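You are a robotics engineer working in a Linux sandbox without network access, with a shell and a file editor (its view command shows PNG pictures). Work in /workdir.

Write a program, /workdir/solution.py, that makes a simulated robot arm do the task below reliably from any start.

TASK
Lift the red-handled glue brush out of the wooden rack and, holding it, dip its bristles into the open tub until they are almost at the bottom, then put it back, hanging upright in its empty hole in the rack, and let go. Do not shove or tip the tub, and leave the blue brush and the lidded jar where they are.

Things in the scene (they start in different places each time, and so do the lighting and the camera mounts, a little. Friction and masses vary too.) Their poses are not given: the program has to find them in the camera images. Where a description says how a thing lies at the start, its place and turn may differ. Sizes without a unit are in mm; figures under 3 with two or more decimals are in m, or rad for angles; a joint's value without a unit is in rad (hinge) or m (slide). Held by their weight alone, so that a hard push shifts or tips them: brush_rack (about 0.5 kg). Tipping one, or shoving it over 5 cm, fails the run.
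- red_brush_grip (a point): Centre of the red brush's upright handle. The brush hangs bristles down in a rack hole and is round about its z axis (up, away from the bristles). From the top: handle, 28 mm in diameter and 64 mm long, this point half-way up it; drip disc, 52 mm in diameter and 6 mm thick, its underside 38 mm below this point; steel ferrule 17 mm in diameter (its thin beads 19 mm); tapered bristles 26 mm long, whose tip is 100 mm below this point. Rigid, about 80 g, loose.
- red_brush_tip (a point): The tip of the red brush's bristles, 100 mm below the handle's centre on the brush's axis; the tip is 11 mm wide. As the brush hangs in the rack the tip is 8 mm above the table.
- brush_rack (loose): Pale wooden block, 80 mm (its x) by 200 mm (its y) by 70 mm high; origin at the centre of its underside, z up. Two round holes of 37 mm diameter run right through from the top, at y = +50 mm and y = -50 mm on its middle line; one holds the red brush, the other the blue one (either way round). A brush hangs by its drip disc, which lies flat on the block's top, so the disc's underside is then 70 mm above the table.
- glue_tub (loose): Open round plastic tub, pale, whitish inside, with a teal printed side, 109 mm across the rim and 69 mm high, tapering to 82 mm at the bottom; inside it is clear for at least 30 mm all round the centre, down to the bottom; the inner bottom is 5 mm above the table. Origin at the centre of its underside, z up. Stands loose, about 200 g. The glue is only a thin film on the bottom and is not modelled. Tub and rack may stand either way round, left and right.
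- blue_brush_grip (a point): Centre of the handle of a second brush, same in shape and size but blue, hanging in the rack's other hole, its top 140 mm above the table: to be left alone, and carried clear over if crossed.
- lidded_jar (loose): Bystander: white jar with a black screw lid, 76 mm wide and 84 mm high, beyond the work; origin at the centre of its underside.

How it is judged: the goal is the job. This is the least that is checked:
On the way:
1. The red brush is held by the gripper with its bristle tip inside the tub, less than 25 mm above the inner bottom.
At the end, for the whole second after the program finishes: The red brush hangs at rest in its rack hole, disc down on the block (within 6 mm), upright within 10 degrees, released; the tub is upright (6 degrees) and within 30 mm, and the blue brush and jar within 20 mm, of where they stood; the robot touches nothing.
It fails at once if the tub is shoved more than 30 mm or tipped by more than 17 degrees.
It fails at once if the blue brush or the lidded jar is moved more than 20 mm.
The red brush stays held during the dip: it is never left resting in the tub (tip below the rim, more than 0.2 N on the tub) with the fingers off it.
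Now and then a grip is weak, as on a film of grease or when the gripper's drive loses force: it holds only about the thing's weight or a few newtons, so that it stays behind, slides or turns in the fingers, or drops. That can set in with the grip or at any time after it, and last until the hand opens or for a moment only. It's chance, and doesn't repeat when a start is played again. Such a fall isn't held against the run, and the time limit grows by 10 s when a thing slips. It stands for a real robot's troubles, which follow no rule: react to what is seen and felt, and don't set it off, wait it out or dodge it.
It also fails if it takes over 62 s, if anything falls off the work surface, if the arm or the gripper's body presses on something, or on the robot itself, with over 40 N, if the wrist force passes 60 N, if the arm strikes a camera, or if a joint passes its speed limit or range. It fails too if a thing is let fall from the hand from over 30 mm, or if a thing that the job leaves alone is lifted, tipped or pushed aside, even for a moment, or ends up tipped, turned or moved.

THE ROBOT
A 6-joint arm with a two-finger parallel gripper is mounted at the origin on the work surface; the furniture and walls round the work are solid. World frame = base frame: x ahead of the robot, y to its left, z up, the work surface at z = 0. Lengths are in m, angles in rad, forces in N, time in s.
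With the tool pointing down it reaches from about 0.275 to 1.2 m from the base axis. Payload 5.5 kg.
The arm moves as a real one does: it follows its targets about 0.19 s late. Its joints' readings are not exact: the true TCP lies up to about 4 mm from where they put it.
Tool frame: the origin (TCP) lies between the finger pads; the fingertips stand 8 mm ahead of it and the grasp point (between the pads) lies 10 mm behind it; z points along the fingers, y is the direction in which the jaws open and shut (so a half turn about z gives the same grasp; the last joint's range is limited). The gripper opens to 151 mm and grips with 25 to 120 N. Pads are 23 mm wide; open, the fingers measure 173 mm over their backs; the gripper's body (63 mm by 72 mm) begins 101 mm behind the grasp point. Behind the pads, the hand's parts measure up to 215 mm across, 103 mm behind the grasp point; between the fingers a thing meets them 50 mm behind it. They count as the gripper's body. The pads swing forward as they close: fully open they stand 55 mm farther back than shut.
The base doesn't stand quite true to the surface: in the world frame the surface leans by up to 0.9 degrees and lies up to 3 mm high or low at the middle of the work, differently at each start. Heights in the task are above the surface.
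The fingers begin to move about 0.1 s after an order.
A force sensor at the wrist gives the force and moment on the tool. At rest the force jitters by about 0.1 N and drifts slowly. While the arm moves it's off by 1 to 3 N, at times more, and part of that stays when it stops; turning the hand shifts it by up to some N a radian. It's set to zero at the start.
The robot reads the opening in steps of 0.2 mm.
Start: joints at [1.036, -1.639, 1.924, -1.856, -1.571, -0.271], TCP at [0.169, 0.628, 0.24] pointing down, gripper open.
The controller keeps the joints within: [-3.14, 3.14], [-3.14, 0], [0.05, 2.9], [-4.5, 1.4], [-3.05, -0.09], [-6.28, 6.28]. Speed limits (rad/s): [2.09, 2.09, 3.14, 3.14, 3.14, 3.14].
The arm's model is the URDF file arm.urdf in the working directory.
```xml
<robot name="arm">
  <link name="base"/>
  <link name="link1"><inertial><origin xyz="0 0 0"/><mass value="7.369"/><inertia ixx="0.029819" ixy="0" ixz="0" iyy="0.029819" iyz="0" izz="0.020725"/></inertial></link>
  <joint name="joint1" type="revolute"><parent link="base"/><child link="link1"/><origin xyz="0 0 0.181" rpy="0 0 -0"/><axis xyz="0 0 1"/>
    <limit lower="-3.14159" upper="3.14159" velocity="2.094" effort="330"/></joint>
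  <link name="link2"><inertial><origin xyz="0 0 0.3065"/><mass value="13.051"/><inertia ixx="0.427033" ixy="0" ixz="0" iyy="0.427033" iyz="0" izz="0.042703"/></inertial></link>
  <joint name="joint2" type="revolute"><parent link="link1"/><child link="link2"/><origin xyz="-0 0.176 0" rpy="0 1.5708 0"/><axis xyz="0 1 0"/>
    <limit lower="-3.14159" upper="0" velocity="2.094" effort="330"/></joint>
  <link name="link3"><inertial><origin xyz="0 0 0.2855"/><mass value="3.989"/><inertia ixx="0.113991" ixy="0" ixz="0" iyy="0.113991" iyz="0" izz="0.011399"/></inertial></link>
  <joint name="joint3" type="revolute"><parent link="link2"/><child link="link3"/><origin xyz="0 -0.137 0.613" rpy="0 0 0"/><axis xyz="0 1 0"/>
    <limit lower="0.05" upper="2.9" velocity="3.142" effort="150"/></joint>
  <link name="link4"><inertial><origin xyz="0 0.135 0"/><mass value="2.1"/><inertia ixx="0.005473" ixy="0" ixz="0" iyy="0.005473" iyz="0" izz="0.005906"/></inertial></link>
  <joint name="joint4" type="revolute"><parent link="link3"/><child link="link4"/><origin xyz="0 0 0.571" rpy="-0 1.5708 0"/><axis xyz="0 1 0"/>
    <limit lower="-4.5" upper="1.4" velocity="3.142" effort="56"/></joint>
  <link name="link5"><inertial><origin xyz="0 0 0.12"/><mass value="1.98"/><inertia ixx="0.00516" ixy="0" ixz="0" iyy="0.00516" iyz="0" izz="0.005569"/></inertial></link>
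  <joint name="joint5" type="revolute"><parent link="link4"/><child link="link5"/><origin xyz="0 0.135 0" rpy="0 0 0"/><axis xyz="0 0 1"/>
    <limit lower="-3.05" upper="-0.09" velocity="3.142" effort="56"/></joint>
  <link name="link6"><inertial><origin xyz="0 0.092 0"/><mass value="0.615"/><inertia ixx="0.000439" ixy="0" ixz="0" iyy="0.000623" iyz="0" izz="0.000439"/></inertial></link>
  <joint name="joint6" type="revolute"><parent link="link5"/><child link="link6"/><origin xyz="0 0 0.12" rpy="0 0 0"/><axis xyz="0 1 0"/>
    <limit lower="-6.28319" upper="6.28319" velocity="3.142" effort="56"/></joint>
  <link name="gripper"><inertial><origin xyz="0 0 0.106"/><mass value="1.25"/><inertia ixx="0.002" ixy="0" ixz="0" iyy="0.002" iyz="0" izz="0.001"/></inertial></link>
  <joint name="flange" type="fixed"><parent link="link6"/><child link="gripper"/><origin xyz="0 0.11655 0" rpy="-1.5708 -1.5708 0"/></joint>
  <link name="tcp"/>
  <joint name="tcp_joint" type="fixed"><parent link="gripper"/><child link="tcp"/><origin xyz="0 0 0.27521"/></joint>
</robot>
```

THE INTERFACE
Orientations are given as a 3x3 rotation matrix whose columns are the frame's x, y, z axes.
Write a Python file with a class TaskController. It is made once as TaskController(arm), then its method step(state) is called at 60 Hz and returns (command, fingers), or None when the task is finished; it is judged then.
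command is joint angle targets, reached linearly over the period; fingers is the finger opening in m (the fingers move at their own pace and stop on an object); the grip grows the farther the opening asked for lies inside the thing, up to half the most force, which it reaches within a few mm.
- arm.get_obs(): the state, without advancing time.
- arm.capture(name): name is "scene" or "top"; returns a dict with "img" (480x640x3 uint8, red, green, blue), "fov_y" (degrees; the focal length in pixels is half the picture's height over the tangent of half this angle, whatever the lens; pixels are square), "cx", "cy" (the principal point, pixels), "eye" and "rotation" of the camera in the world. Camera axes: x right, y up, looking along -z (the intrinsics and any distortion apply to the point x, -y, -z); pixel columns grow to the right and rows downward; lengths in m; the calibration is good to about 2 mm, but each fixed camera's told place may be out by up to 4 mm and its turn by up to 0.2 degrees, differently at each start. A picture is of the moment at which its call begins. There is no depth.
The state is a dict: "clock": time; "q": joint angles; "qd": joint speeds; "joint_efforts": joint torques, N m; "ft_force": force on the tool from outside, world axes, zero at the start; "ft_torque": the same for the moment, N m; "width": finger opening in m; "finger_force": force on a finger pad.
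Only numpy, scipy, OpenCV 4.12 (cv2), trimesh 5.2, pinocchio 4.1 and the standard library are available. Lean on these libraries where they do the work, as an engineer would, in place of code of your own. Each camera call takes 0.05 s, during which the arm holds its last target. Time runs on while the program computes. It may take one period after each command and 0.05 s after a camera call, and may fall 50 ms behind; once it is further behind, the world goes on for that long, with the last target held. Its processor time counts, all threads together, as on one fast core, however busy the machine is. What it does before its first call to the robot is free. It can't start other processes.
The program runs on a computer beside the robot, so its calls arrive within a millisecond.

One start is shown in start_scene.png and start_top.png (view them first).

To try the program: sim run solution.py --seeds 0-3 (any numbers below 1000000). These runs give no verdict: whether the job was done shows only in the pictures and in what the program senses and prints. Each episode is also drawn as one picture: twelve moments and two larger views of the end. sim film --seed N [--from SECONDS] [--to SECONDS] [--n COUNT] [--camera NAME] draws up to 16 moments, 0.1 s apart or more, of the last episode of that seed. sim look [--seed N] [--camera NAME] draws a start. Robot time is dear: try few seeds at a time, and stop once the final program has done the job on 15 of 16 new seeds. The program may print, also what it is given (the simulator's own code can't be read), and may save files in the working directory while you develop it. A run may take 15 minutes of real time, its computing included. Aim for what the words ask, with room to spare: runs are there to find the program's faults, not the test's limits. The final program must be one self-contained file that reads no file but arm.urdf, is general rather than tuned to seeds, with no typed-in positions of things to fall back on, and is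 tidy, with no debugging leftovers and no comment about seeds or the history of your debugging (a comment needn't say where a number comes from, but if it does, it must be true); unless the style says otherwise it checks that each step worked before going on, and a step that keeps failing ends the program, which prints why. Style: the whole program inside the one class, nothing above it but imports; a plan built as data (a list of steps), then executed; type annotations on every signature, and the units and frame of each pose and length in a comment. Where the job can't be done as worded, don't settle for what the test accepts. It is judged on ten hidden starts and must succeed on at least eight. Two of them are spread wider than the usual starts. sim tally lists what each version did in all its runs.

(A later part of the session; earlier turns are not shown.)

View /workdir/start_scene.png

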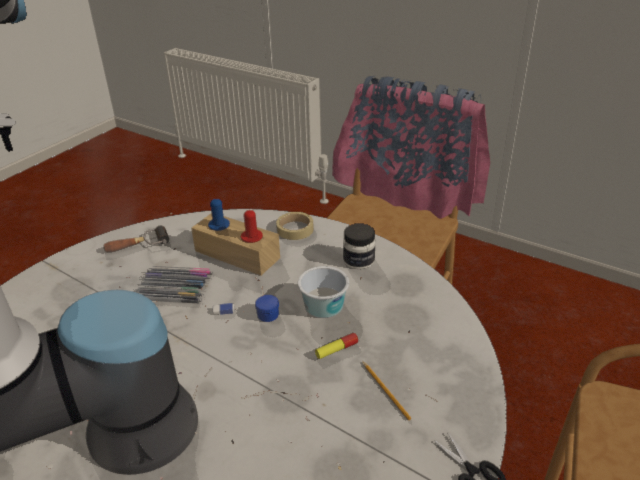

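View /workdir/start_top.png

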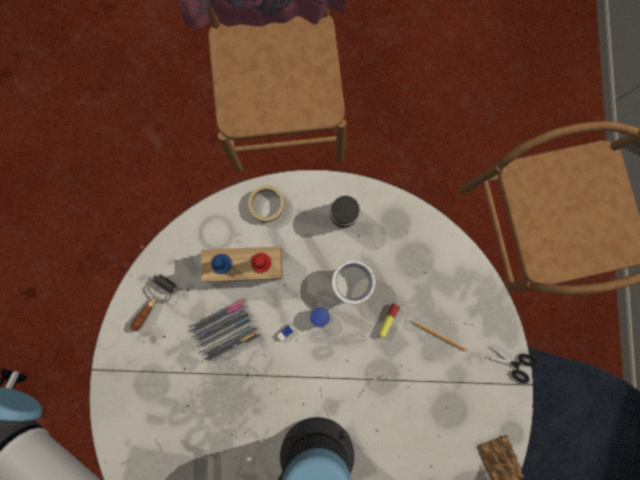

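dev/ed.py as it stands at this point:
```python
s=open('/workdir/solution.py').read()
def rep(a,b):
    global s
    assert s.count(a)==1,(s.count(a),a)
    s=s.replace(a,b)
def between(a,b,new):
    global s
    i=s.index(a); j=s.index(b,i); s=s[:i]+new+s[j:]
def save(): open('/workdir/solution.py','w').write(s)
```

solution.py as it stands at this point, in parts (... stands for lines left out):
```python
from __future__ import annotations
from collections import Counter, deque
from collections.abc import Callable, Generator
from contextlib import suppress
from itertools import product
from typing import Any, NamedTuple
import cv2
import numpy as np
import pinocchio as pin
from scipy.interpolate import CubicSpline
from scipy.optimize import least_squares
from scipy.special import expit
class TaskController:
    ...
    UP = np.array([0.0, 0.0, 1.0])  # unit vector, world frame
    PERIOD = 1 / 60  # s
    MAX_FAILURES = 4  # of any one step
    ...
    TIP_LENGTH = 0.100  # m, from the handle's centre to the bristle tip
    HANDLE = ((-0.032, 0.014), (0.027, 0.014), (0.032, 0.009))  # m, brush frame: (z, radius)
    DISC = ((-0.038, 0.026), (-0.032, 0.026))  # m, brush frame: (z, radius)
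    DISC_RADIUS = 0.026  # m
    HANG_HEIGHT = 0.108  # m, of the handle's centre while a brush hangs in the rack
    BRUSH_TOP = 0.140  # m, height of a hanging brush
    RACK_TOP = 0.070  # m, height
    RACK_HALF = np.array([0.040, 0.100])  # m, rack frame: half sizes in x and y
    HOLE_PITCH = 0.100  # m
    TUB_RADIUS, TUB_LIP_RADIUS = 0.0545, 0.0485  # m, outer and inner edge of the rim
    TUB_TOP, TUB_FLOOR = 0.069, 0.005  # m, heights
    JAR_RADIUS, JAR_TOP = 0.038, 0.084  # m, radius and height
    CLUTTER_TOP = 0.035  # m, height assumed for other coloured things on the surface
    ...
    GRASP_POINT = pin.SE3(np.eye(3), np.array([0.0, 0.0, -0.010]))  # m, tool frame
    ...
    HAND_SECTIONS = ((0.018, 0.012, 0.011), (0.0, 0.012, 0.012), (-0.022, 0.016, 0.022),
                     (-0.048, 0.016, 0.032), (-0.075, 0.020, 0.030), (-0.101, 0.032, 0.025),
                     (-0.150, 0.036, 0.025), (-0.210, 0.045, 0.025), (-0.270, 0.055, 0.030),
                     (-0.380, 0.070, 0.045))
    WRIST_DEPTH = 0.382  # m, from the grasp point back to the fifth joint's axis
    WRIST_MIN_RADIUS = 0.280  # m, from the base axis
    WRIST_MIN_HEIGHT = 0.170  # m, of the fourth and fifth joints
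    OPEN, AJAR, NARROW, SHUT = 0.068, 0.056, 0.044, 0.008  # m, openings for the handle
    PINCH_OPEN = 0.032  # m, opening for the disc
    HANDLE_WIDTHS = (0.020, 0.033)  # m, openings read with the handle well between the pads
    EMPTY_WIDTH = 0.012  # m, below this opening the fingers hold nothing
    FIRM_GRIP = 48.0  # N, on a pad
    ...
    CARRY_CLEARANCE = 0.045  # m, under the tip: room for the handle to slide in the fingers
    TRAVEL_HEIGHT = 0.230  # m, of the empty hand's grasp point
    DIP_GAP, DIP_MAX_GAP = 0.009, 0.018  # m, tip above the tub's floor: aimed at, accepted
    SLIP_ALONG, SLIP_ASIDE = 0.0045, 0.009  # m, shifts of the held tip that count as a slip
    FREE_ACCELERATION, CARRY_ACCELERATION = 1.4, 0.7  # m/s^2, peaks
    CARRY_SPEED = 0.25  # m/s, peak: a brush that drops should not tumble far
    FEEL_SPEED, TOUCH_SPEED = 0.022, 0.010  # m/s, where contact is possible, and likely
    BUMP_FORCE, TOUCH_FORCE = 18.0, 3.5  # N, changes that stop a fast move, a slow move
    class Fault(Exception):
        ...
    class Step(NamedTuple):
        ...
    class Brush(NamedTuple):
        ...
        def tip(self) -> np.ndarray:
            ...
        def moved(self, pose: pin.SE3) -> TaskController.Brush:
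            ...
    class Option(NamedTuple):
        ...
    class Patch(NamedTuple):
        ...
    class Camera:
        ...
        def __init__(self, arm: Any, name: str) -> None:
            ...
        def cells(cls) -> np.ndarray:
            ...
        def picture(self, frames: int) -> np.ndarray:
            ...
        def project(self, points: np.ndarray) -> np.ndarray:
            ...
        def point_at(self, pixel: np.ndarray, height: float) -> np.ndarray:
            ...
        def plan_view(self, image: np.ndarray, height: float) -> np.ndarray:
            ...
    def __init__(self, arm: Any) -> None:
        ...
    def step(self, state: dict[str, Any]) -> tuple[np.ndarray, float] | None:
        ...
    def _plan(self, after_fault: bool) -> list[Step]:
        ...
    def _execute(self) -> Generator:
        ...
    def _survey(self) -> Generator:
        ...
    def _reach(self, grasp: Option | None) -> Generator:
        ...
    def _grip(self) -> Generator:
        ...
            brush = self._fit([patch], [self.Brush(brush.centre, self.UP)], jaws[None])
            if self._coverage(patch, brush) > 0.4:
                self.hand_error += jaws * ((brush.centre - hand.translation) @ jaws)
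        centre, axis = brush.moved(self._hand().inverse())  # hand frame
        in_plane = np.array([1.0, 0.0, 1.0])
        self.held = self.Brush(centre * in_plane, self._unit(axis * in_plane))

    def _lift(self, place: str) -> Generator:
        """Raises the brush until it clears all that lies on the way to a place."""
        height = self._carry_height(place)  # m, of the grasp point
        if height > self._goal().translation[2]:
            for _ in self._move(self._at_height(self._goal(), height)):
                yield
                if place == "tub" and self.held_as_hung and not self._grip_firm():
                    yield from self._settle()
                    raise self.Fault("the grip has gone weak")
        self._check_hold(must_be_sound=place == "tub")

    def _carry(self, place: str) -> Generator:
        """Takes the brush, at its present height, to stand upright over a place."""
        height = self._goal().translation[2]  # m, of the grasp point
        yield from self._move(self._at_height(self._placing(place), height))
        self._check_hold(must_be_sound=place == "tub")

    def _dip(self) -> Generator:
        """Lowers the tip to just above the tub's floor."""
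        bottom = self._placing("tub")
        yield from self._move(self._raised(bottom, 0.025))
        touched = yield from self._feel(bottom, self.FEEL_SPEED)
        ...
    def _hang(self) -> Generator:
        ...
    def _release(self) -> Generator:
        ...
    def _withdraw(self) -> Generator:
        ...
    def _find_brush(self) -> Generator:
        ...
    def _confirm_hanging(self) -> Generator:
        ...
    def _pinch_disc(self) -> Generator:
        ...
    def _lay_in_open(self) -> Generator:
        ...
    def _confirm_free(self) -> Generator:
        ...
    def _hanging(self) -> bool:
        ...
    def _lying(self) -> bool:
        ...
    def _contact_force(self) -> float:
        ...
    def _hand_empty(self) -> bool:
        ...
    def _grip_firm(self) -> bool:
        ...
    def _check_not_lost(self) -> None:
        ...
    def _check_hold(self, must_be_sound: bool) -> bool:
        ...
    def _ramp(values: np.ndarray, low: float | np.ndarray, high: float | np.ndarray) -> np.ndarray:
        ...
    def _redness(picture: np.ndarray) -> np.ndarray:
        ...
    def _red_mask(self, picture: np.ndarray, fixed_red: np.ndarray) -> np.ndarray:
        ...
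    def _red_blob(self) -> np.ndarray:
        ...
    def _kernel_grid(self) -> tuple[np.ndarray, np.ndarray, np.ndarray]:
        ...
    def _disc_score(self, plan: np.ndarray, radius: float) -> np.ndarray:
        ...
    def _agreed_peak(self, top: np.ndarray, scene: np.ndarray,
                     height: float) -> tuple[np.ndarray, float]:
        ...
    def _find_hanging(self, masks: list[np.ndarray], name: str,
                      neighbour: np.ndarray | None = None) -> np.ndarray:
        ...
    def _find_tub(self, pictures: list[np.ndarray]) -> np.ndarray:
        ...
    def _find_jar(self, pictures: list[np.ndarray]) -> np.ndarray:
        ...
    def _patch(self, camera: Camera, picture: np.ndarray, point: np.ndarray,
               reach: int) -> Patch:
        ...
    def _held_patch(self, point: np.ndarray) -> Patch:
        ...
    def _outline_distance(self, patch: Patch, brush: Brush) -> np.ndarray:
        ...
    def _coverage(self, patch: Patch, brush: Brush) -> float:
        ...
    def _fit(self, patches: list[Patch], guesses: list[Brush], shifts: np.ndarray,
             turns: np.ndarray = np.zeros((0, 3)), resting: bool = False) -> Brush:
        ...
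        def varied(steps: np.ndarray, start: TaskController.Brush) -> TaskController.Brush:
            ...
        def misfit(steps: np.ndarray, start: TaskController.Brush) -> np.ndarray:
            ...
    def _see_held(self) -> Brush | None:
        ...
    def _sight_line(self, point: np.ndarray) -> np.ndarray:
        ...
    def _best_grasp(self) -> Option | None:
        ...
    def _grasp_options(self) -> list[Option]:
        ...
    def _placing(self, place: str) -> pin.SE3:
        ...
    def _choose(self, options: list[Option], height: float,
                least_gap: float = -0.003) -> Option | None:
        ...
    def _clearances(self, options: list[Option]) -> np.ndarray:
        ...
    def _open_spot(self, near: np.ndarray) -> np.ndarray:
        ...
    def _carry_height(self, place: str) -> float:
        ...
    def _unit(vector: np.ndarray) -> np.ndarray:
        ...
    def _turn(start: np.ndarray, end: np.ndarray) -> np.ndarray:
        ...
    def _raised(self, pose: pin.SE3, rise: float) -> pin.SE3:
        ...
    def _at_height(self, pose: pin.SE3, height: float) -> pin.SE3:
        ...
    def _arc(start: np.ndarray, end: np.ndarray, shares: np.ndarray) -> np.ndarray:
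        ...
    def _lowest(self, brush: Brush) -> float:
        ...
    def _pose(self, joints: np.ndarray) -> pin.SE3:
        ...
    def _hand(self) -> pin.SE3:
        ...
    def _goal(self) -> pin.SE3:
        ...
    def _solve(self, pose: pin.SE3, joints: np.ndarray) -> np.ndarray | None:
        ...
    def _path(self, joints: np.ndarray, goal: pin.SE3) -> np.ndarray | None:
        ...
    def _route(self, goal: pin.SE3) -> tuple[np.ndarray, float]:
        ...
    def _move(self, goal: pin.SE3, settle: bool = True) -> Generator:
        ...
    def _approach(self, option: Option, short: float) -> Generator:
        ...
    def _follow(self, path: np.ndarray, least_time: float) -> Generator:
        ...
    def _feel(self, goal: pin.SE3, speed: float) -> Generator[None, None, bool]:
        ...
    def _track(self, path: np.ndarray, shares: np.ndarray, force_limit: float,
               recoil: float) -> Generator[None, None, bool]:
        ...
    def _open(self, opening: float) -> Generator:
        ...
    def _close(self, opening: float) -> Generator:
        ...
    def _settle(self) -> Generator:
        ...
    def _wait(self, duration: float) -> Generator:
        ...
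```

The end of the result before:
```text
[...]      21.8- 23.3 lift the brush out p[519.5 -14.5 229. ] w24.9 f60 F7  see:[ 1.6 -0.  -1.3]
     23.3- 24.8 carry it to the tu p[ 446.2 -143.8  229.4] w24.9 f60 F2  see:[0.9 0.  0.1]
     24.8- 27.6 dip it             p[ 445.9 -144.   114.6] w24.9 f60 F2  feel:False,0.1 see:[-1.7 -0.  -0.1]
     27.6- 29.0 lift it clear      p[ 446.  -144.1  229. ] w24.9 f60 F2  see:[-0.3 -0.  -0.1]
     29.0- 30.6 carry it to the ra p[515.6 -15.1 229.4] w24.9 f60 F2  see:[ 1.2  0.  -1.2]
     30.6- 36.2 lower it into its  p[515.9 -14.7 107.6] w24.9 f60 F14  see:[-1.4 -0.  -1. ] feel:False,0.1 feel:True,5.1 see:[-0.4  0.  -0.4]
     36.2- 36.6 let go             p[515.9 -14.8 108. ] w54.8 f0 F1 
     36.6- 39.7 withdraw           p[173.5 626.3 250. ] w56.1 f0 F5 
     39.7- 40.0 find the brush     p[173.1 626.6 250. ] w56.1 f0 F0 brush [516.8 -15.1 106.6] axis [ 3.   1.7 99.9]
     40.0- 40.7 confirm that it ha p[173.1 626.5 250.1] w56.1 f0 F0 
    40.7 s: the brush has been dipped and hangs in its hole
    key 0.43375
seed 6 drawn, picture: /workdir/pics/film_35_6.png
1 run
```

```bash
cd /workdir; python3 - <<'E'
import sys; sys.path.insert(0,'dev')
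from ed import *
between("    def _lift(self","    def _carry(self",'''    def _lift(self, place: str) -> Generator:
        """Raises the brush until it clears all that lies on the way to a place."""
        outbound = place == "tub"
        height = max(self._carry_height(place), self._goal().translation[2])  # m, grasp point
        top = self._at_height(self._goal(), height)
        if outbound and self.held_as_hung:
            # Over its own hole the brush is safe, so stop there if the grip gives way.
            for _ in self._move(top):
                yield
                if not self._grip_firm():
                    yield from self._settle()
                    self._check_hold(must_be_sound=True)
                    break
        yield from self._move(top)
        self._check_hold(must_be_sound=outbound)

''')
save()
E
cat solution.py; awk 'length>100' solution.py
```

```text
from __future__ import annotations

from collections import Counter, deque
from collections.abc import Callable, Generator
from contextlib import suppress
from itertools import product
from typing import Any, NamedTuple

import cv2
import numpy as np
import pinocchio as pin
from scipy.interpolate import CubicSpline
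from scipy.optimize import least_squares
from scipy.special import expit


class TaskController:
    """Dips the red glue brush into the tub and hangs it back in its rack.

    Units are m, rad, N and s. Points and poses are in the world frame unless noted, and
    heights are above the work surface. The "hand frame" is the tool frame moved back to the
    grasp point, and a "hand pose" is that frame in the world.

    A plan is a list of steps. Each step checks its own result and raises Fault if it is
    wrong; the rest of the plan is then replaced by one that fits where the brush is.
    """

    UP = np.array([0.0, 0.0, 1.0])  # unit vector, world frame
    PERIOD = 1 / 60  # s
    MAX_FAILURES = 4  # of any one step

    # The things.
    TIP_LENGTH = 0.100  # m, from the handle's centre to the bristle tip
    HANDLE = ((-0.032, 0.014), (0.027, 0.014), (0.032, 0.009))  # m, brush frame: (z, radius)
    DISC = ((-0.038, 0.026), (-0.032, 0.026))  # m, brush frame: (z, radius)
    DISC_RADIUS = 0.026  # m
    HANG_HEIGHT = 0.108  # m, of the handle's centre while a brush hangs in the rack
    BRUSH_TOP = 0.140  # m, height of a hanging brush
    RACK_TOP = 0.070  # m, height
    RACK_HALF = np.array([0.040, 0.100])  # m, rack frame: half sizes in x and y
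    HOLE_PITCH = 0.100  # m
    TUB_RADIUS, TUB_LIP_RADIUS = 0.0545, 0.0485  # m, outer and inner edge of the rim
    TUB_TOP, TUB_FLOOR = 0.069, 0.005  # m, heights
    JAR_RADIUS, JAR_TOP = 0.038, 0.084  # m, radius and height
    CLUTTER_TOP = 0.035  # m, height assumed for other coloured things on the surface

    # The hand.
    GRASP_POINT = pin.SE3(np.eye(3), np.array([0.0, 0.0, -0.010]))  # m, tool frame
    # m, hand frame, sections of the hand: (z, half size in x, half size in y beyond the jaws)
    HAND_SECTIONS = ((0.018, 0.012, 0.011), (0.0, 0.012, 0.012), (-0.022, 0.016, 0.022),
                     (-0.048, 0.016, 0.032), (-0.075, 0.020, 0.030), (-0.101, 0.032, 0.025),
                     (-0.150, 0.036, 0.025), (-0.210, 0.045, 0.025), (-0.270, 0.055, 0.030),
                     (-0.380, 0.070, 0.045))
    WRIST_DEPTH = 0.382  # m, from the grasp point back to the fifth joint's axis
    WRIST_MIN_RADIUS = 0.280  # m, from the base axis
    WRIST_MIN_HEIGHT = 0.170  # m, of the fourth and fifth joints
    OPEN, AJAR, NARROW, SHUT = 0.068, 0.056, 0.044, 0.008  # m, openings for the handle
    PINCH_OPEN = 0.032  # m, opening for the disc
    HANDLE_WIDTHS = (0.020, 0.033)  # m, openings read with the handle well between the pads
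    EMPTY_WIDTH = 0.012  # m, below this opening the fingers hold nothing
    FIRM_GRIP = 48.0  # N, on a pad

    # The motions.
    CARRY_CLEARANCE = 0.045  # m, under the tip: room for the handle to slide in the fingers
    TRAVEL_HEIGHT = 0.230  # m, of the empty hand's grasp point
    DIP_GAP, DIP_MAX_GAP = 0.009, 0.018  # m, tip above the tub's floor: aimed at, accepted
    SLIP_ALONG, SLIP_ASIDE = 0.0045, 0.009  # m, shifts of the held tip that count as a slip
    FREE_ACCELERATION, CARRY_ACCELERATION = 1.4, 0.7  # m/s^2, peaks
    CARRY_SPEED = 0.25  # m/s, peak: a brush that drops should not tumble far
    FEEL_SPEED, TOUCH_SPEED = 0.022, 0.010  # m/s, where contact is possible, and likely
    BUMP_FORCE, TOUCH_FORCE = 18.0, 3.5  # N, changes that stop a fast move, a slow move

    class Fault(Exception):
        """A step did not have the result it should."""

    class Step(NamedTuple):
        name: str
        action: Callable[..., Generator]
        args: tuple = ()

    class Brush(NamedTuple):
        """Pose of a brush, in the world frame or the hand frame."""

        centre: np.ndarray  # m, centre of the handle
        axis: np.ndarray  # unit vector, away from the bristles

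        @property
        def tip(self) -> np.ndarray:
            return self.centre - TaskController.TIP_LENGTH * self.axis  # m, same frame

        def moved(self, pose: pin.SE3) -> TaskController.Brush:
            """The same brush in the frame in which `pose` (m) is given."""
            return self._replace(centre=pose.act(self.centre), axis=pose.rotation @ self.axis)

    class Option(NamedTuple):
        """One way to place the hand."""

        pose: pin.SE3  # m, hand pose
        opening: float  # m
        cost: float

    class Patch(NamedTuple):
        """The part of a picture round a brush."""

        camera: TaskController.Camera
        pixels: np.ndarray  # 2 x N, column and row
        mask: np.ndarray  # N, from 0 to 1: how much each pixel has the handle's colour
        in_view: np.ndarray | float = 1.0  # N or 1, from 0 to 1: trust that nothing hides it

    class Camera:
        """A fixed pinhole camera, white-balanced on the work surface."""

        CELL = 0.002  # m, side of a cell in a plan view
        CORNER = np.array([0.2, -0.55])  # m, world x and y of a plan view's first cell
        CELLS = (550, 350)  # along world y, along world x

        def __init__(self, arm: Any, name: str) -> None:
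            self.arm, self.name = arm, name
            shot = arm.capture(name)
            focal = shot["img"].shape[0] / 2 / np.tan(np.radians(shot["fov_y"]) / 2)  # pixels
            lens = np.array([[focal, 0, shot["cx"]], [0, focal, shot["cy"]], [0, 0, 1]])
            self.matrix = lens @ np.diag([1, -1, -1]) @ np.asarray(shot["rotation"]).T
            self.eye = np.array(shot["eye"], float)  # m, world frame
            surface = self.plan_view(shot["img"], 0.0).reshape(-1, 3)
            palest = surface.min(axis=1)
            bright = surface[palest >= np.percentile(palest, 70)]
            self.white = np.median(bright, axis=0).astype(np.float32)
            self.fixed_red = np.zeros(shot["img"].shape[:2], np.float32)  # all but the brush

        @classmethod
        def cells(cls) -> np.ndarray:
            """World x and y (m) of each cell of a plan view."""
            return cls.CORNER + cls.CELL * np.dstack(np.indices(cls.CELLS[::-1]))

        def picture(self, frames: int) -> np.ndarray:
            """Mean of some frames, scaled so that the work surface is 1 in each channel."""
            total = sum(self.arm.capture(self.name)["img"].astype(np.float32)
                        for _ in range(frames))
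            return total / (frames * self.white)

        def project(self, points: np.ndarray) -> np.ndarray:
            """Pixels of points (m, world frame)."""
            rays = (points - self.eye) @ self.matrix.T
            return rays[..., :2] / rays[..., 2:]

        def point_at(self, pixel: np.ndarray, height: float) -> np.ndarray:
            """The point (m, world frame) at a height (m) on a pixel's ray."""
            ray = np.linalg.solve(self.matrix, [*pixel, 1.0])
            return self.eye + ray * (height - self.eye[2]) / ray[2]

        def plan_view(self, image: np.ndarray, height: float) -> np.ndarray:
            """The image laid on the level plane at a height (m): rows along x, columns y."""
            offset = np.append(self.CORNER, height) - self.eye  # m, world axes
            warp = self.matrix @ np.column_stack([[0, self.CELL, 0], [self.CELL, 0, 0], offset])
            return cv2.warpPerspective(image, warp, self.CELLS,
                                       flags=cv2.INTER_LINEAR | cv2.WARP_INVERSE_MAP)

    def __init__(self, arm: Any) -> None:
        cv2.setNumThreads(1)
        self.model = pin.buildModelFromUrdf("arm.urdf")
        self.data = self.model.createData()
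        self.tcp = self.model.getFrameId("tcp")
        self.state = arm.get_obs()
        self.top, self.scene = self.Camera(arm, "top"), self.Camera(arm, "scene")
        self.lookout = np.array(self.state["q"])  # rad, joints: the arm hides nothing here
        self.target = self.lookout.copy()  # rad, joints as commanded
        self.opening = self.OPEN  # m, as commanded
        self.forces: deque[np.ndarray] = deque(maxlen=6)  # N, world axes, latest readings
        self.free_force = np.zeros(3)  # N, world axes: the reading before the latest move
        self.hand_error = np.zeros(3)  # m, world axes: hand as seen minus hand as reckoned
        self.places: dict[str, np.ndarray] = {}  # m, world frame: hole, blue, tub, jar
        self.clutter_gap = np.zeros(self.Camera.CELLS[::-1])  # m, plan view: to nearest clutter
        self.brush: TaskController.Brush | None = None  # world frame, as last seen let go
        self.held: TaskController.Brush | None = None  # hand frame, while in the fingers
        self.held_as_hung = False  # it still sits in the fingers as when taken from the rack
        self.missed = False  # the latest try at the handle came to nothing
        self.dipped = False
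        self.failures: Counter[str] = Counter()
        self.program = self._execute()

    def step(self, state: dict[str, Any]) -> tuple[np.ndarray, float] | None:
        """Joint targets (rad) and finger opening (m) for this period, or None at the end."""
        self.state = state
        self.forces.append(np.array(state["ft_force"]))
        try:
            next(self.program)
        except StopIteration:
            return None
        return self.target, self.opening

    # ---------------------------------------------------------------- the plan

    def _plan(self, after_fault: bool) -> list[Step]:
        """The steps that lead on from where things stand; none once the job is done."""
        step = self.Step
        dip = [step("lift the brush out", self._lift, ("tub",)),
               step("carry it to the tub", self._carry, ("tub",)),
               step("dip it", self._dip)]
        hang = [step("lift it clear", self._lift, ("hole",)),
                step("carry it to the rack", self._carry, ("hole",)),
                step("lower it into its hole", self._hang),
                step("let go", self._release)]
        look = [step("withdraw", self._withdraw),
                step("find the brush", self._find_brush)]
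        finish = hang + look + [step("confirm that it hangs", self._confirm_hanging)]
        free = [step("pinch the fallen brush's disc", self._pinch_disc),
                step("lay it in the open", self._lay_in_open),
                *look,
                step("confirm that its handle is free", self._confirm_free)]

        if not self.places:
            return [step("find the things", self._survey)]
        if self.held is not None:
            return finish
        if after_fault:
            return look
        if self.dipped and self._hanging():
            return []
        grasp = self._best_grasp()
        if self._lying() and (grasp is None or self.missed):
            return free
        take = [step("reach for the brush", self._reach, (grasp,)),
                step("grip the handle", self._grip)]
        return take + ([] if self.dipped else dip) + finish

    def _execute(self) -> Generator:
        """Runs plans until the job is done or one step has failed too often."""
        plan = self._plan(after_fault=False)
        while plan:
            step = plan.pop(0)
            try:
                yield from step.action(*step.args)
                plan = plan or self._plan(after_fault=False)
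            except self.Fault as fault:
                self.failures[step.name] += 1
                print(f"{self.state['clock']:.1f} s: '{step.name}' failed: {fault}")
                if self.failures[step.name] >= self.MAX_FAILURES:
                    print(f"Giving up: '{step.name}' keeps failing: {fault}")
                    return
                plan = self._plan(after_fault=True)
        print(f"{self.state['clock']:.1f} s: the brush has been dipped and hangs in its hole")

    # ---------------------------------------------------------------- the steps

    def _survey(self) -> Generator:
        """Finds the things, and makes the two cameras agree on the red brush."""
        yield
        cameras = (self.top, self.scene)
        pictures = [camera.picture(2) for camera in cameras]
        reds = [self._ramp(self._redness(picture), 0.15, 0.35) for picture in pictures]
        blues = [self._ramp((p[..., 2] - p[..., 0]) / (p[..., 2] + 0.05), 0.15, 0.3)
                 for p in pictures]

        rough = self.Brush(self._find_hanging(reds, "red brush"), self.UP)
        seen = [self._fit([self._patch(camera, picture, rough.centre, 26)], [rough], np.eye(3)[:2])
                for camera, picture in zip(cameras, pictures)]
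        # The scene camera tells bearing as well as the top camera, but range less well.
        sight = self._sight_line(rough.centre)
        gap = seen[1].centre - seen[0].centre  # m, world axes
        hole = seen[0].centre + 0.5 * gap - 0.3 * (gap @ sight) * sight  # m, world frame
        for camera, brush in zip(cameras, seen):
            camera.eye += hole - brush.centre

        blue = self._find_hanging(blues, "blue brush", neighbour=hole)  # m, world frame
        self.places = {"hole": hole, "blue": blue, "tub": self._find_tub(pictures),
                       "jar": self._find_jar(pictures)}
        self.brush = self.Brush(hole, self.UP)
        for camera, picture in zip(cameras, pictures):
            patch, image = self._patch(camera, picture, hole, 30), self._redness(picture)
            columns, rows = patch.pixels[:, self._outline_distance(patch, self.brush) < 4]
            image[rows.astype(int), columns.astype(int)] = 0.0
            camera.fixed_red = cv2.dilate(cv2.blur(image, (3, 3)), np.ones((3, 3)))
        plan = self.top.plan_view(pictures[0], self.CLUTTER_TOP)
        bare = (plan.min(axis=2) > 0.76 * plan.max(axis=2)).astype(np.uint8)
        self.clutter_gap = self.Camera.CELL * cv2.distanceTransform(
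            cv2.medianBlur(bare, 3), cv2.DIST_L2, 3)

    def _reach(self, grasp: Option | None) -> Generator:
        """Brings the open fingers down on either side of the handle."""
        if grasp is None:
            raise self.Fault("there is no room for the hand at the handle")
        self.missed = True
        yield from self._approach(grasp, 0.012 if self._hanging() else 0.020)
        speed = self.FEEL_SPEED if self._hanging() else self.TOUCH_SPEED  # m/s
        if (yield from self._feel(grasp.pose, speed)):
            # Leave room for the pads, which swing forward as they close.
            yield from self._move(self._raised(self._goal(), 0.004))
            if self._goal().translation[2] > grasp.pose.translation[2] + 0.010:
                raise self.Fault("a finger came down on something")

    def _grip(self) -> Generator:
        """Closes on the handle and notes how the brush sits in the fingers."""
        opening = self.opening  # m
        yield from self._close(self.SHUT)
< truncated lines 295-742 >
...lant in product(np.radians(range(0, 360, 15)), slants):
            jaws = pin.exp3(roll * axis) @ level
            back = np.cross(axis, jaws)
            z = -np.cos(slant) * axis - np.sin(slant) * back
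            lean = np.arccos(np.clip(-z[2], -1.0, 1.0))  # rad, of the hand from the vertical
            if lean > np.radians(56):
                continue
            for (along, off, opening), y in product(spots, (jaws, -jaws)):
                pose = pin.SE3(np.column_stack([np.cross(y, z), y, z]),
                               centre + along * axis + off * back)
                cost = (slant ** 4 + lean ** 2 + 3 * abs(jaws[2]) + 25 * along + 50 * off
                        + 0.6 * (opening == self.NARROW))
                options.append(self.Option(pose, opening, cost))
        return options

    def _placing(self, place: str) -> pin.SE3:
        """The hand pose (m) that holds the brush upright and fully down in the tub or hole."""
        centre = self.places[place].copy()  # m, world frame, of the handle
        if place == "tub":
            centre[2] = self.TUB_FLOOR + self.DIP_GAP + self.TIP_LENGTH
        rotation = self._goal().rotation
        upright = self._turn(rotation @ self.held.axis, self.UP) @ rotation
        options = []
        for yaw in np.radians(range(0, 360, 15)):
            turned = pin.exp3(yaw * self.UP) @ upright
            pose = pin.SE3(turned, centre - turned @ self.held.centre)
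            options.append(self.Option(pose, self.AJAR, 0.3 * (yaw != 0)))
        best = self._choose(options, self._goal().translation[2])
        if best is None:
            raise self.Fault(f"there is no room for the hand at the {place}")
        return best.pose

    def _choose(self, options: list[Option], height: float,
                least_gap: float = -0.003) -> Option | None:
        """The best option that keeps a gap (m) and can be reached from a height (m), if any."""
        rotation = self._goal().rotation
        gaps = self._clearances(options)  # m
        costs = []
        for (pose, _, cost), gap in zip(options, gaps):
            turn = np.linalg.norm(pin.log3(rotation.T @ pose.rotation))  # rad
            # The held brush is measured best with the jaws at 45 degrees to the camera.
            view = abs(abs(pose.rotation[:, 1] @ self._sight_line(pose.translation)) - 0.7)
            costs.append(cost + 500 * np.maximum(0.0, 0.006 - gap).sum() + 0.2 * turn
                         + 3 * view ** 2)
        for index in np.argsort(costs):
            if gaps[index].min() < least_gap:
                continue
            pose = options[index].pose
            above = self._path(self.target, self._at_height(pose, height))
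            if above is not None and self._path(above[-1], pose) is not None:
                return options[index]
        return None

    def _clearances(self, options: list[Option]) -> np.ndarray:
        """For each option, the hand's least gaps (m) to the surface and to each thing on it."""
        z, half_x, beyond = np.array(self.HAND_SECTIONS).T
        hulls = {opening: np.vstack([np.column_stack([x * half_x, y * (opening / 2 + beyond), z])
                                     for x, y in product((-1, 0, 1), (-1, -0.7, 0, 0.7, 1))])
                 for opening in {option.opening for option in options}}  # m, hand frame
        points = np.array([hulls[opening] @ pose.rotation.T + pose.translation
                           for pose, opening, _ in options])  # m, world frame
        level, heights = points[..., :2], points[..., 2]

        hole, blue = self.places["hole"][:2], self.places["blue"][:2]
        along = self._unit(blue - hole)
        in_rack = (level - (hole + blue) / 2) @ np.array([[along[1], -along[0]], along]).T
        cells = np.round((level - self.Camera.CORNER) / self.Camera.CELL).astype(int)
        cells = np.clip(cells, 0, np.array(self.clutter_gap.shape) - 1)
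        # m: each obstacle as the points' level distance from its side, and its height
        obstacles = [((np.abs(in_rack) - self.RACK_HALF).max(axis=-1), self.RACK_TOP),
                     (self.clutter_gap[cells[..., 0], cells[..., 1]] - 0.002, self.CLUTTER_TOP)]
        for name, radius, top in (("blue", self.DISC_RADIUS + 0.005, self.BRUSH_TOP + 0.005),
                                  ("tub", self.TUB_RADIUS, self.TUB_TOP),
                                  ("jar", self.JAR_RADIUS + 0.005, self.JAR_TOP + 0.005)):
            obstacles.append((np.linalg.norm(level - self.places[name][:2], axis=-1) - radius, top))
        gaps = [heights] + [np.maximum(beside, heights - top) for beside, top in obstacles]
        return np.min(gaps, axis=2).T

    def _open_spot(self, near: np.ndarray) -> np.ndarray:
        """A point of the surface (m, world frame) in easy reach with room all round it."""
        cells = self.Camera.cells()  # m, world x and y
        room = np.minimum(self.clutter_gap, 0.1)  # m
        for name, radius in (("tub", self.TUB_RADIUS), ("jar", self.JAR_RADIUS)):
            room = np.minimum(room, np.linalg.norm(cells - self.places[name][:2], axis=2) - radius)
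        score = room - 0.03 * np.linalg.norm(cells - near[:2], axis=2)
        score[np.linalg.norm(cells, axis=2) < self.WRIST_MIN_RADIUS + 0.15] = -np.inf
        return np.append(cells[np.unravel_index(score.argmax(), score.shape)], 0.0)

    def _carry_height(self, place: str) -> float:
        """Height (m) of the grasp point at which the held brush clears all on its way."""
        hand = self._goal()
        brush = self.held.moved(hand)
        length = float(np.linalg.norm(self.held.tip))  # m, from the grasp point
        upright = brush.axis[2] > np.cos(np.radians(10))
        if upright and np.linalg.norm((brush.tip - self.places[place])[:2]) < 0.008:
            return float(hand.translation[2])
        way = self._arc(hand.translation, self.places[place], np.linspace(0, 1, 40))
        passing = np.linalg.norm((way - self.places["blue"])[:, :2], axis=1).min()  # m
        over_blue = not upright or passing < 2 * self.DISC_RADIUS + 0.025
        return (self.BRUSH_TOP if over_blue else self.JAR_TOP) + self.CARRY_CLEARANCE + length

    # ---------------------------------------------------------------- geometry

    @staticmethod
    def _unit(vector: np.ndarray) -> np.ndarray:
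        return vector / np.linalg.norm(vector)

    @staticmethod
    def _turn(start: np.ndarray, end: np.ndarray) -> np.ndarray:
        """The smallest rotation that takes one direction to another."""
        return pin.Quaternion.FromTwoVectors(start, end).matrix()

    def _raised(self, pose: pin.SE3, rise: float) -> pin.SE3:
        """A pose (m, world frame) moved up by `rise` (m)."""
        return pin.SE3(pose.rotation, pose.translation + rise * self.UP)

    def _at_height(self, pose: pin.SE3, height: float) -> pin.SE3:
        """A pose (m, world frame) moved up or down to a height (m)."""
        return self._raised(pose, height - pose.translation[2])

    @staticmethod
    def _arc(start: np.ndarray, end: np.ndarray, shares: np.ndarray) -> np.ndarray:
        """Points between two points (m, world frame), swinging round the base axis."""
        first, last = (np.array([np.hypot(x, y), np.arctan2(y, x), z]) for x, y, z in (start, end))
        radius, bearing, height = (first + np.outer(shares, last - first)).T
        return np.column_stack([radius * np.cos(bearing), radius * np.sin(bearing), height])

    def _lowest(self, brush: Brush) -> float:
        """Height (m) of the lowest point of a brush (world frame)."""
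        return min(brush.centre[2] + z * brush.axis[2] - radius * np.hypot(*brush.axis[:2])
                   for z, radius in (*self.HANDLE, *self.DISC, (-self.TIP_LENGTH, 0.005)))

    def _pose(self, joints: np.ndarray) -> pin.SE3:
        """The hand pose (m) at these joint angles (rad)."""
        pin.framesForwardKinematics(self.model, self.data, joints)
        pose = self.data.oMf[self.tcp] * self.GRASP_POINT
        return pin.SE3(pose.rotation, pose.translation + self.hand_error)

    def _hand(self) -> pin.SE3:
        """The hand pose (m) as measured."""
        return self._pose(np.asarray(self.state["q"]))

    def _goal(self) -> pin.SE3:
        """The hand pose (m) as commanded."""
        return self._pose(self.target)

    def _solve(self, pose: pin.SE3, joints: np.ndarray) -> np.ndarray | None:
        """Joint angles (rad) near `joints` for a hand pose (m), or None if out of reach."""
        if np.hypot(*pose.act(np.array([0, 0, -self.WRIST_DEPTH]))[:2]) < self.WRIST_MIN_RADIUS:
            return None
        for _ in range(15):
            error = pin.log6(self._pose(joints).actInv(pose)).vector
            if np.abs(error).max() < 1e-6:
                inside = ((joints > self.model.lowerPositionLimit + 0.15)
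                          & (joints < self.model.upperPositionLimit - 0.15))
                wrist_height = min(self.data.oMi[joint].translation[2] for joint in (4, 5))  # m
                return joints if inside.all() and wrist_height > self.WRIST_MIN_HEIGHT else None
            jacobian = pin.computeFrameJacobian(self.model, self.data, joints, self.tcp)
            change = np.linalg.solve(self.GRASP_POINT.actionInverse @ jacobian, error)
            joints = joints + np.clip(change, -0.3, 0.3)
        return None

    def _path(self, joints: np.ndarray, goal: pin.SE3) -> np.ndarray | None:
        """Joint angles (rad) along the way to a hand pose (m), or None if out of reach.

        The hand's lean from the vertical and its turn about it each change evenly.
        """
        start = self._pose(joints)
        leans = [pin.log3(self._turn(-self.UP, pose.rotation[:, 2])) for pose in (start, goal)]
        first, last = (pin.exp3(-lean) @ pose.rotation for lean, pose in zip(leans, (start, goal)))
        yaw = pin.log3(last @ first.T)  # rad, world axes
        shares = np.linspace(0, 1, 21)[1:]
        path = [joints]
        for share, point in zip(shares, self._arc(start.translation, goal.translation, shares)):
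            lean = leans[0] + share * (leans[1] - leans[0])  # rad, world axes
            joints = self._solve(pin.SE3(pin.exp3(lean) @ pin.exp3(share * yaw) @ first, point),
                                 joints)
            if joints is None:
                return None
            path.append(joints)
        return np.array(path)

    # ---------------------------------------------------------------- moving

    def _route(self, goal: pin.SE3) -> tuple[np.ndarray, float]:
        """The joint path (rad) to a hand pose (m), and the distance (m) to it."""
        path = self._path(self.target, goal)
        if path is None:
            raise self.Fault("the way there is out of reach")
        return path, float(np.linalg.norm(goal.translation - self._goal().translation))

    def _move(self, goal: pin.SE3, settle: bool = True) -> Generator:
        """Moves smoothly through free space to a hand pose (m)."""
        path, distance = self._route(goal)
        if np.abs(path[-1] - path[0]).max() > 3e-4:
            if self.held is None:
                duration = np.sqrt(5.8 * distance / self.FREE_ACCELERATION)  # s
            else:
                duration = max(np.sqrt(5.8 * distance / self.CARRY_ACCELERATION),
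                               1.875 * distance / self.CARRY_SPEED)
            yield from self._follow(path, duration)
        if settle:
            yield from self._settle()

    def _approach(self, option: Option, short: float) -> Generator:
        """Travels to above an option's pose and comes down to a little (m) short of it."""
        self.opening = option.opening
        yield from self._move(self._at_height(option.pose, self.TRAVEL_HEIGHT))
        yield from self._move(self._raised(option.pose, short))

    def _follow(self, path: np.ndarray, least_time: float) -> Generator:
        """Runs along a joint path (rad) with least jerk, well within the speed limits."""
        rates = np.abs(np.diff(path, axis=0)).max(axis=0) * (len(path) - 1)  # rad per path
        duration = max(least_time, (1.875 * rates / (0.75 * self.model.velocityLimit)).max())
        times = np.linspace(0, 1, int(duration / self.PERIOD) + 8)[1:]
        shares = times ** 3 * (10 - 15 * times + 6 * times ** 2)
        if (yield from self._track(path, shares, self.BUMP_FORCE, 0.0)):
            raise self.Fault("the hand bumped into something")

    def _feel(self, goal: pin.SE3, speed: float) -> Generator[None, None, bool]:
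        """Creeps (m/s) towards a hand pose (m) and tells whether a touch stopped it."""
        if self._contact_force() > 2 * self.TOUCH_FORCE:
            return True
        path, distance = self._route(goal)
        shares = np.linspace(0, 1, int(distance / speed / self.PERIOD) + 2)[1:]
        lag = np.ones(int(0.3 / self.PERIOD))
        touched = yield from self._track(path, np.append(shares, lag), self.TOUCH_FORCE, 0.5)
        yield from self._settle()
        return touched

    def _track(self, path: np.ndarray, shares: np.ndarray, force_limit: float,
               recoil: float) -> Generator[None, None, bool]:
        """Commands points of a joint path (rad); stops, and says so, if the force (N) jumps.

        On stopping, the target springs back by `recoil` times the arm's lag behind it.
        """
        self.free_force = np.mean(self.forces, axis=0)
        for joints in CubicSpline(np.linspace(0, 1, len(path)), path)(shares):
            self.target = joints
            yield
            self._check_not_lost()
            if self._contact_force() > force_limit:
                self.target = self.state["q"] - recoil * (joints - self.state["q"])
                return True
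        return False

    def _open(self, opening: float) -> Generator:
        """Opens the fingers (m) and waits until they are there."""
        self.opening = opening
        for _ in range(int(1.5 / self.PERIOD)):
            yield
            if self.state["width"] > opening - 0.002:
                return
        raise self.Fault("the fingers did not open")

    def _close(self, opening: float) -> Generator:
        """Closes the fingers (m) gently: their pads swing forward and press the brush down."""
        while self.opening > opening:
            self.opening = max(opening, self.opening - 0.07 * self.PERIOD)
            yield
        yield from self._wait(0.25)

    def _settle(self) -> Generator:
        """Waits for the arm to catch up with its target."""
        for _ in range(int(0.6 / self.PERIOD)):
            yield
            self._check_not_lost()
            if np.abs(self.state["q"] - self.target).max() < 0.001:
                return

    def _wait(self, duration: float) -> Generator:
        """Holds still for a time (s)."""
        for _ in range(round(duration / self.PERIOD)):
            yield
        for turn, slide in product(np.radians(range(-60, 61, 20)), (-0.012, 0, 0.012, 0.024, 0.036)):
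```

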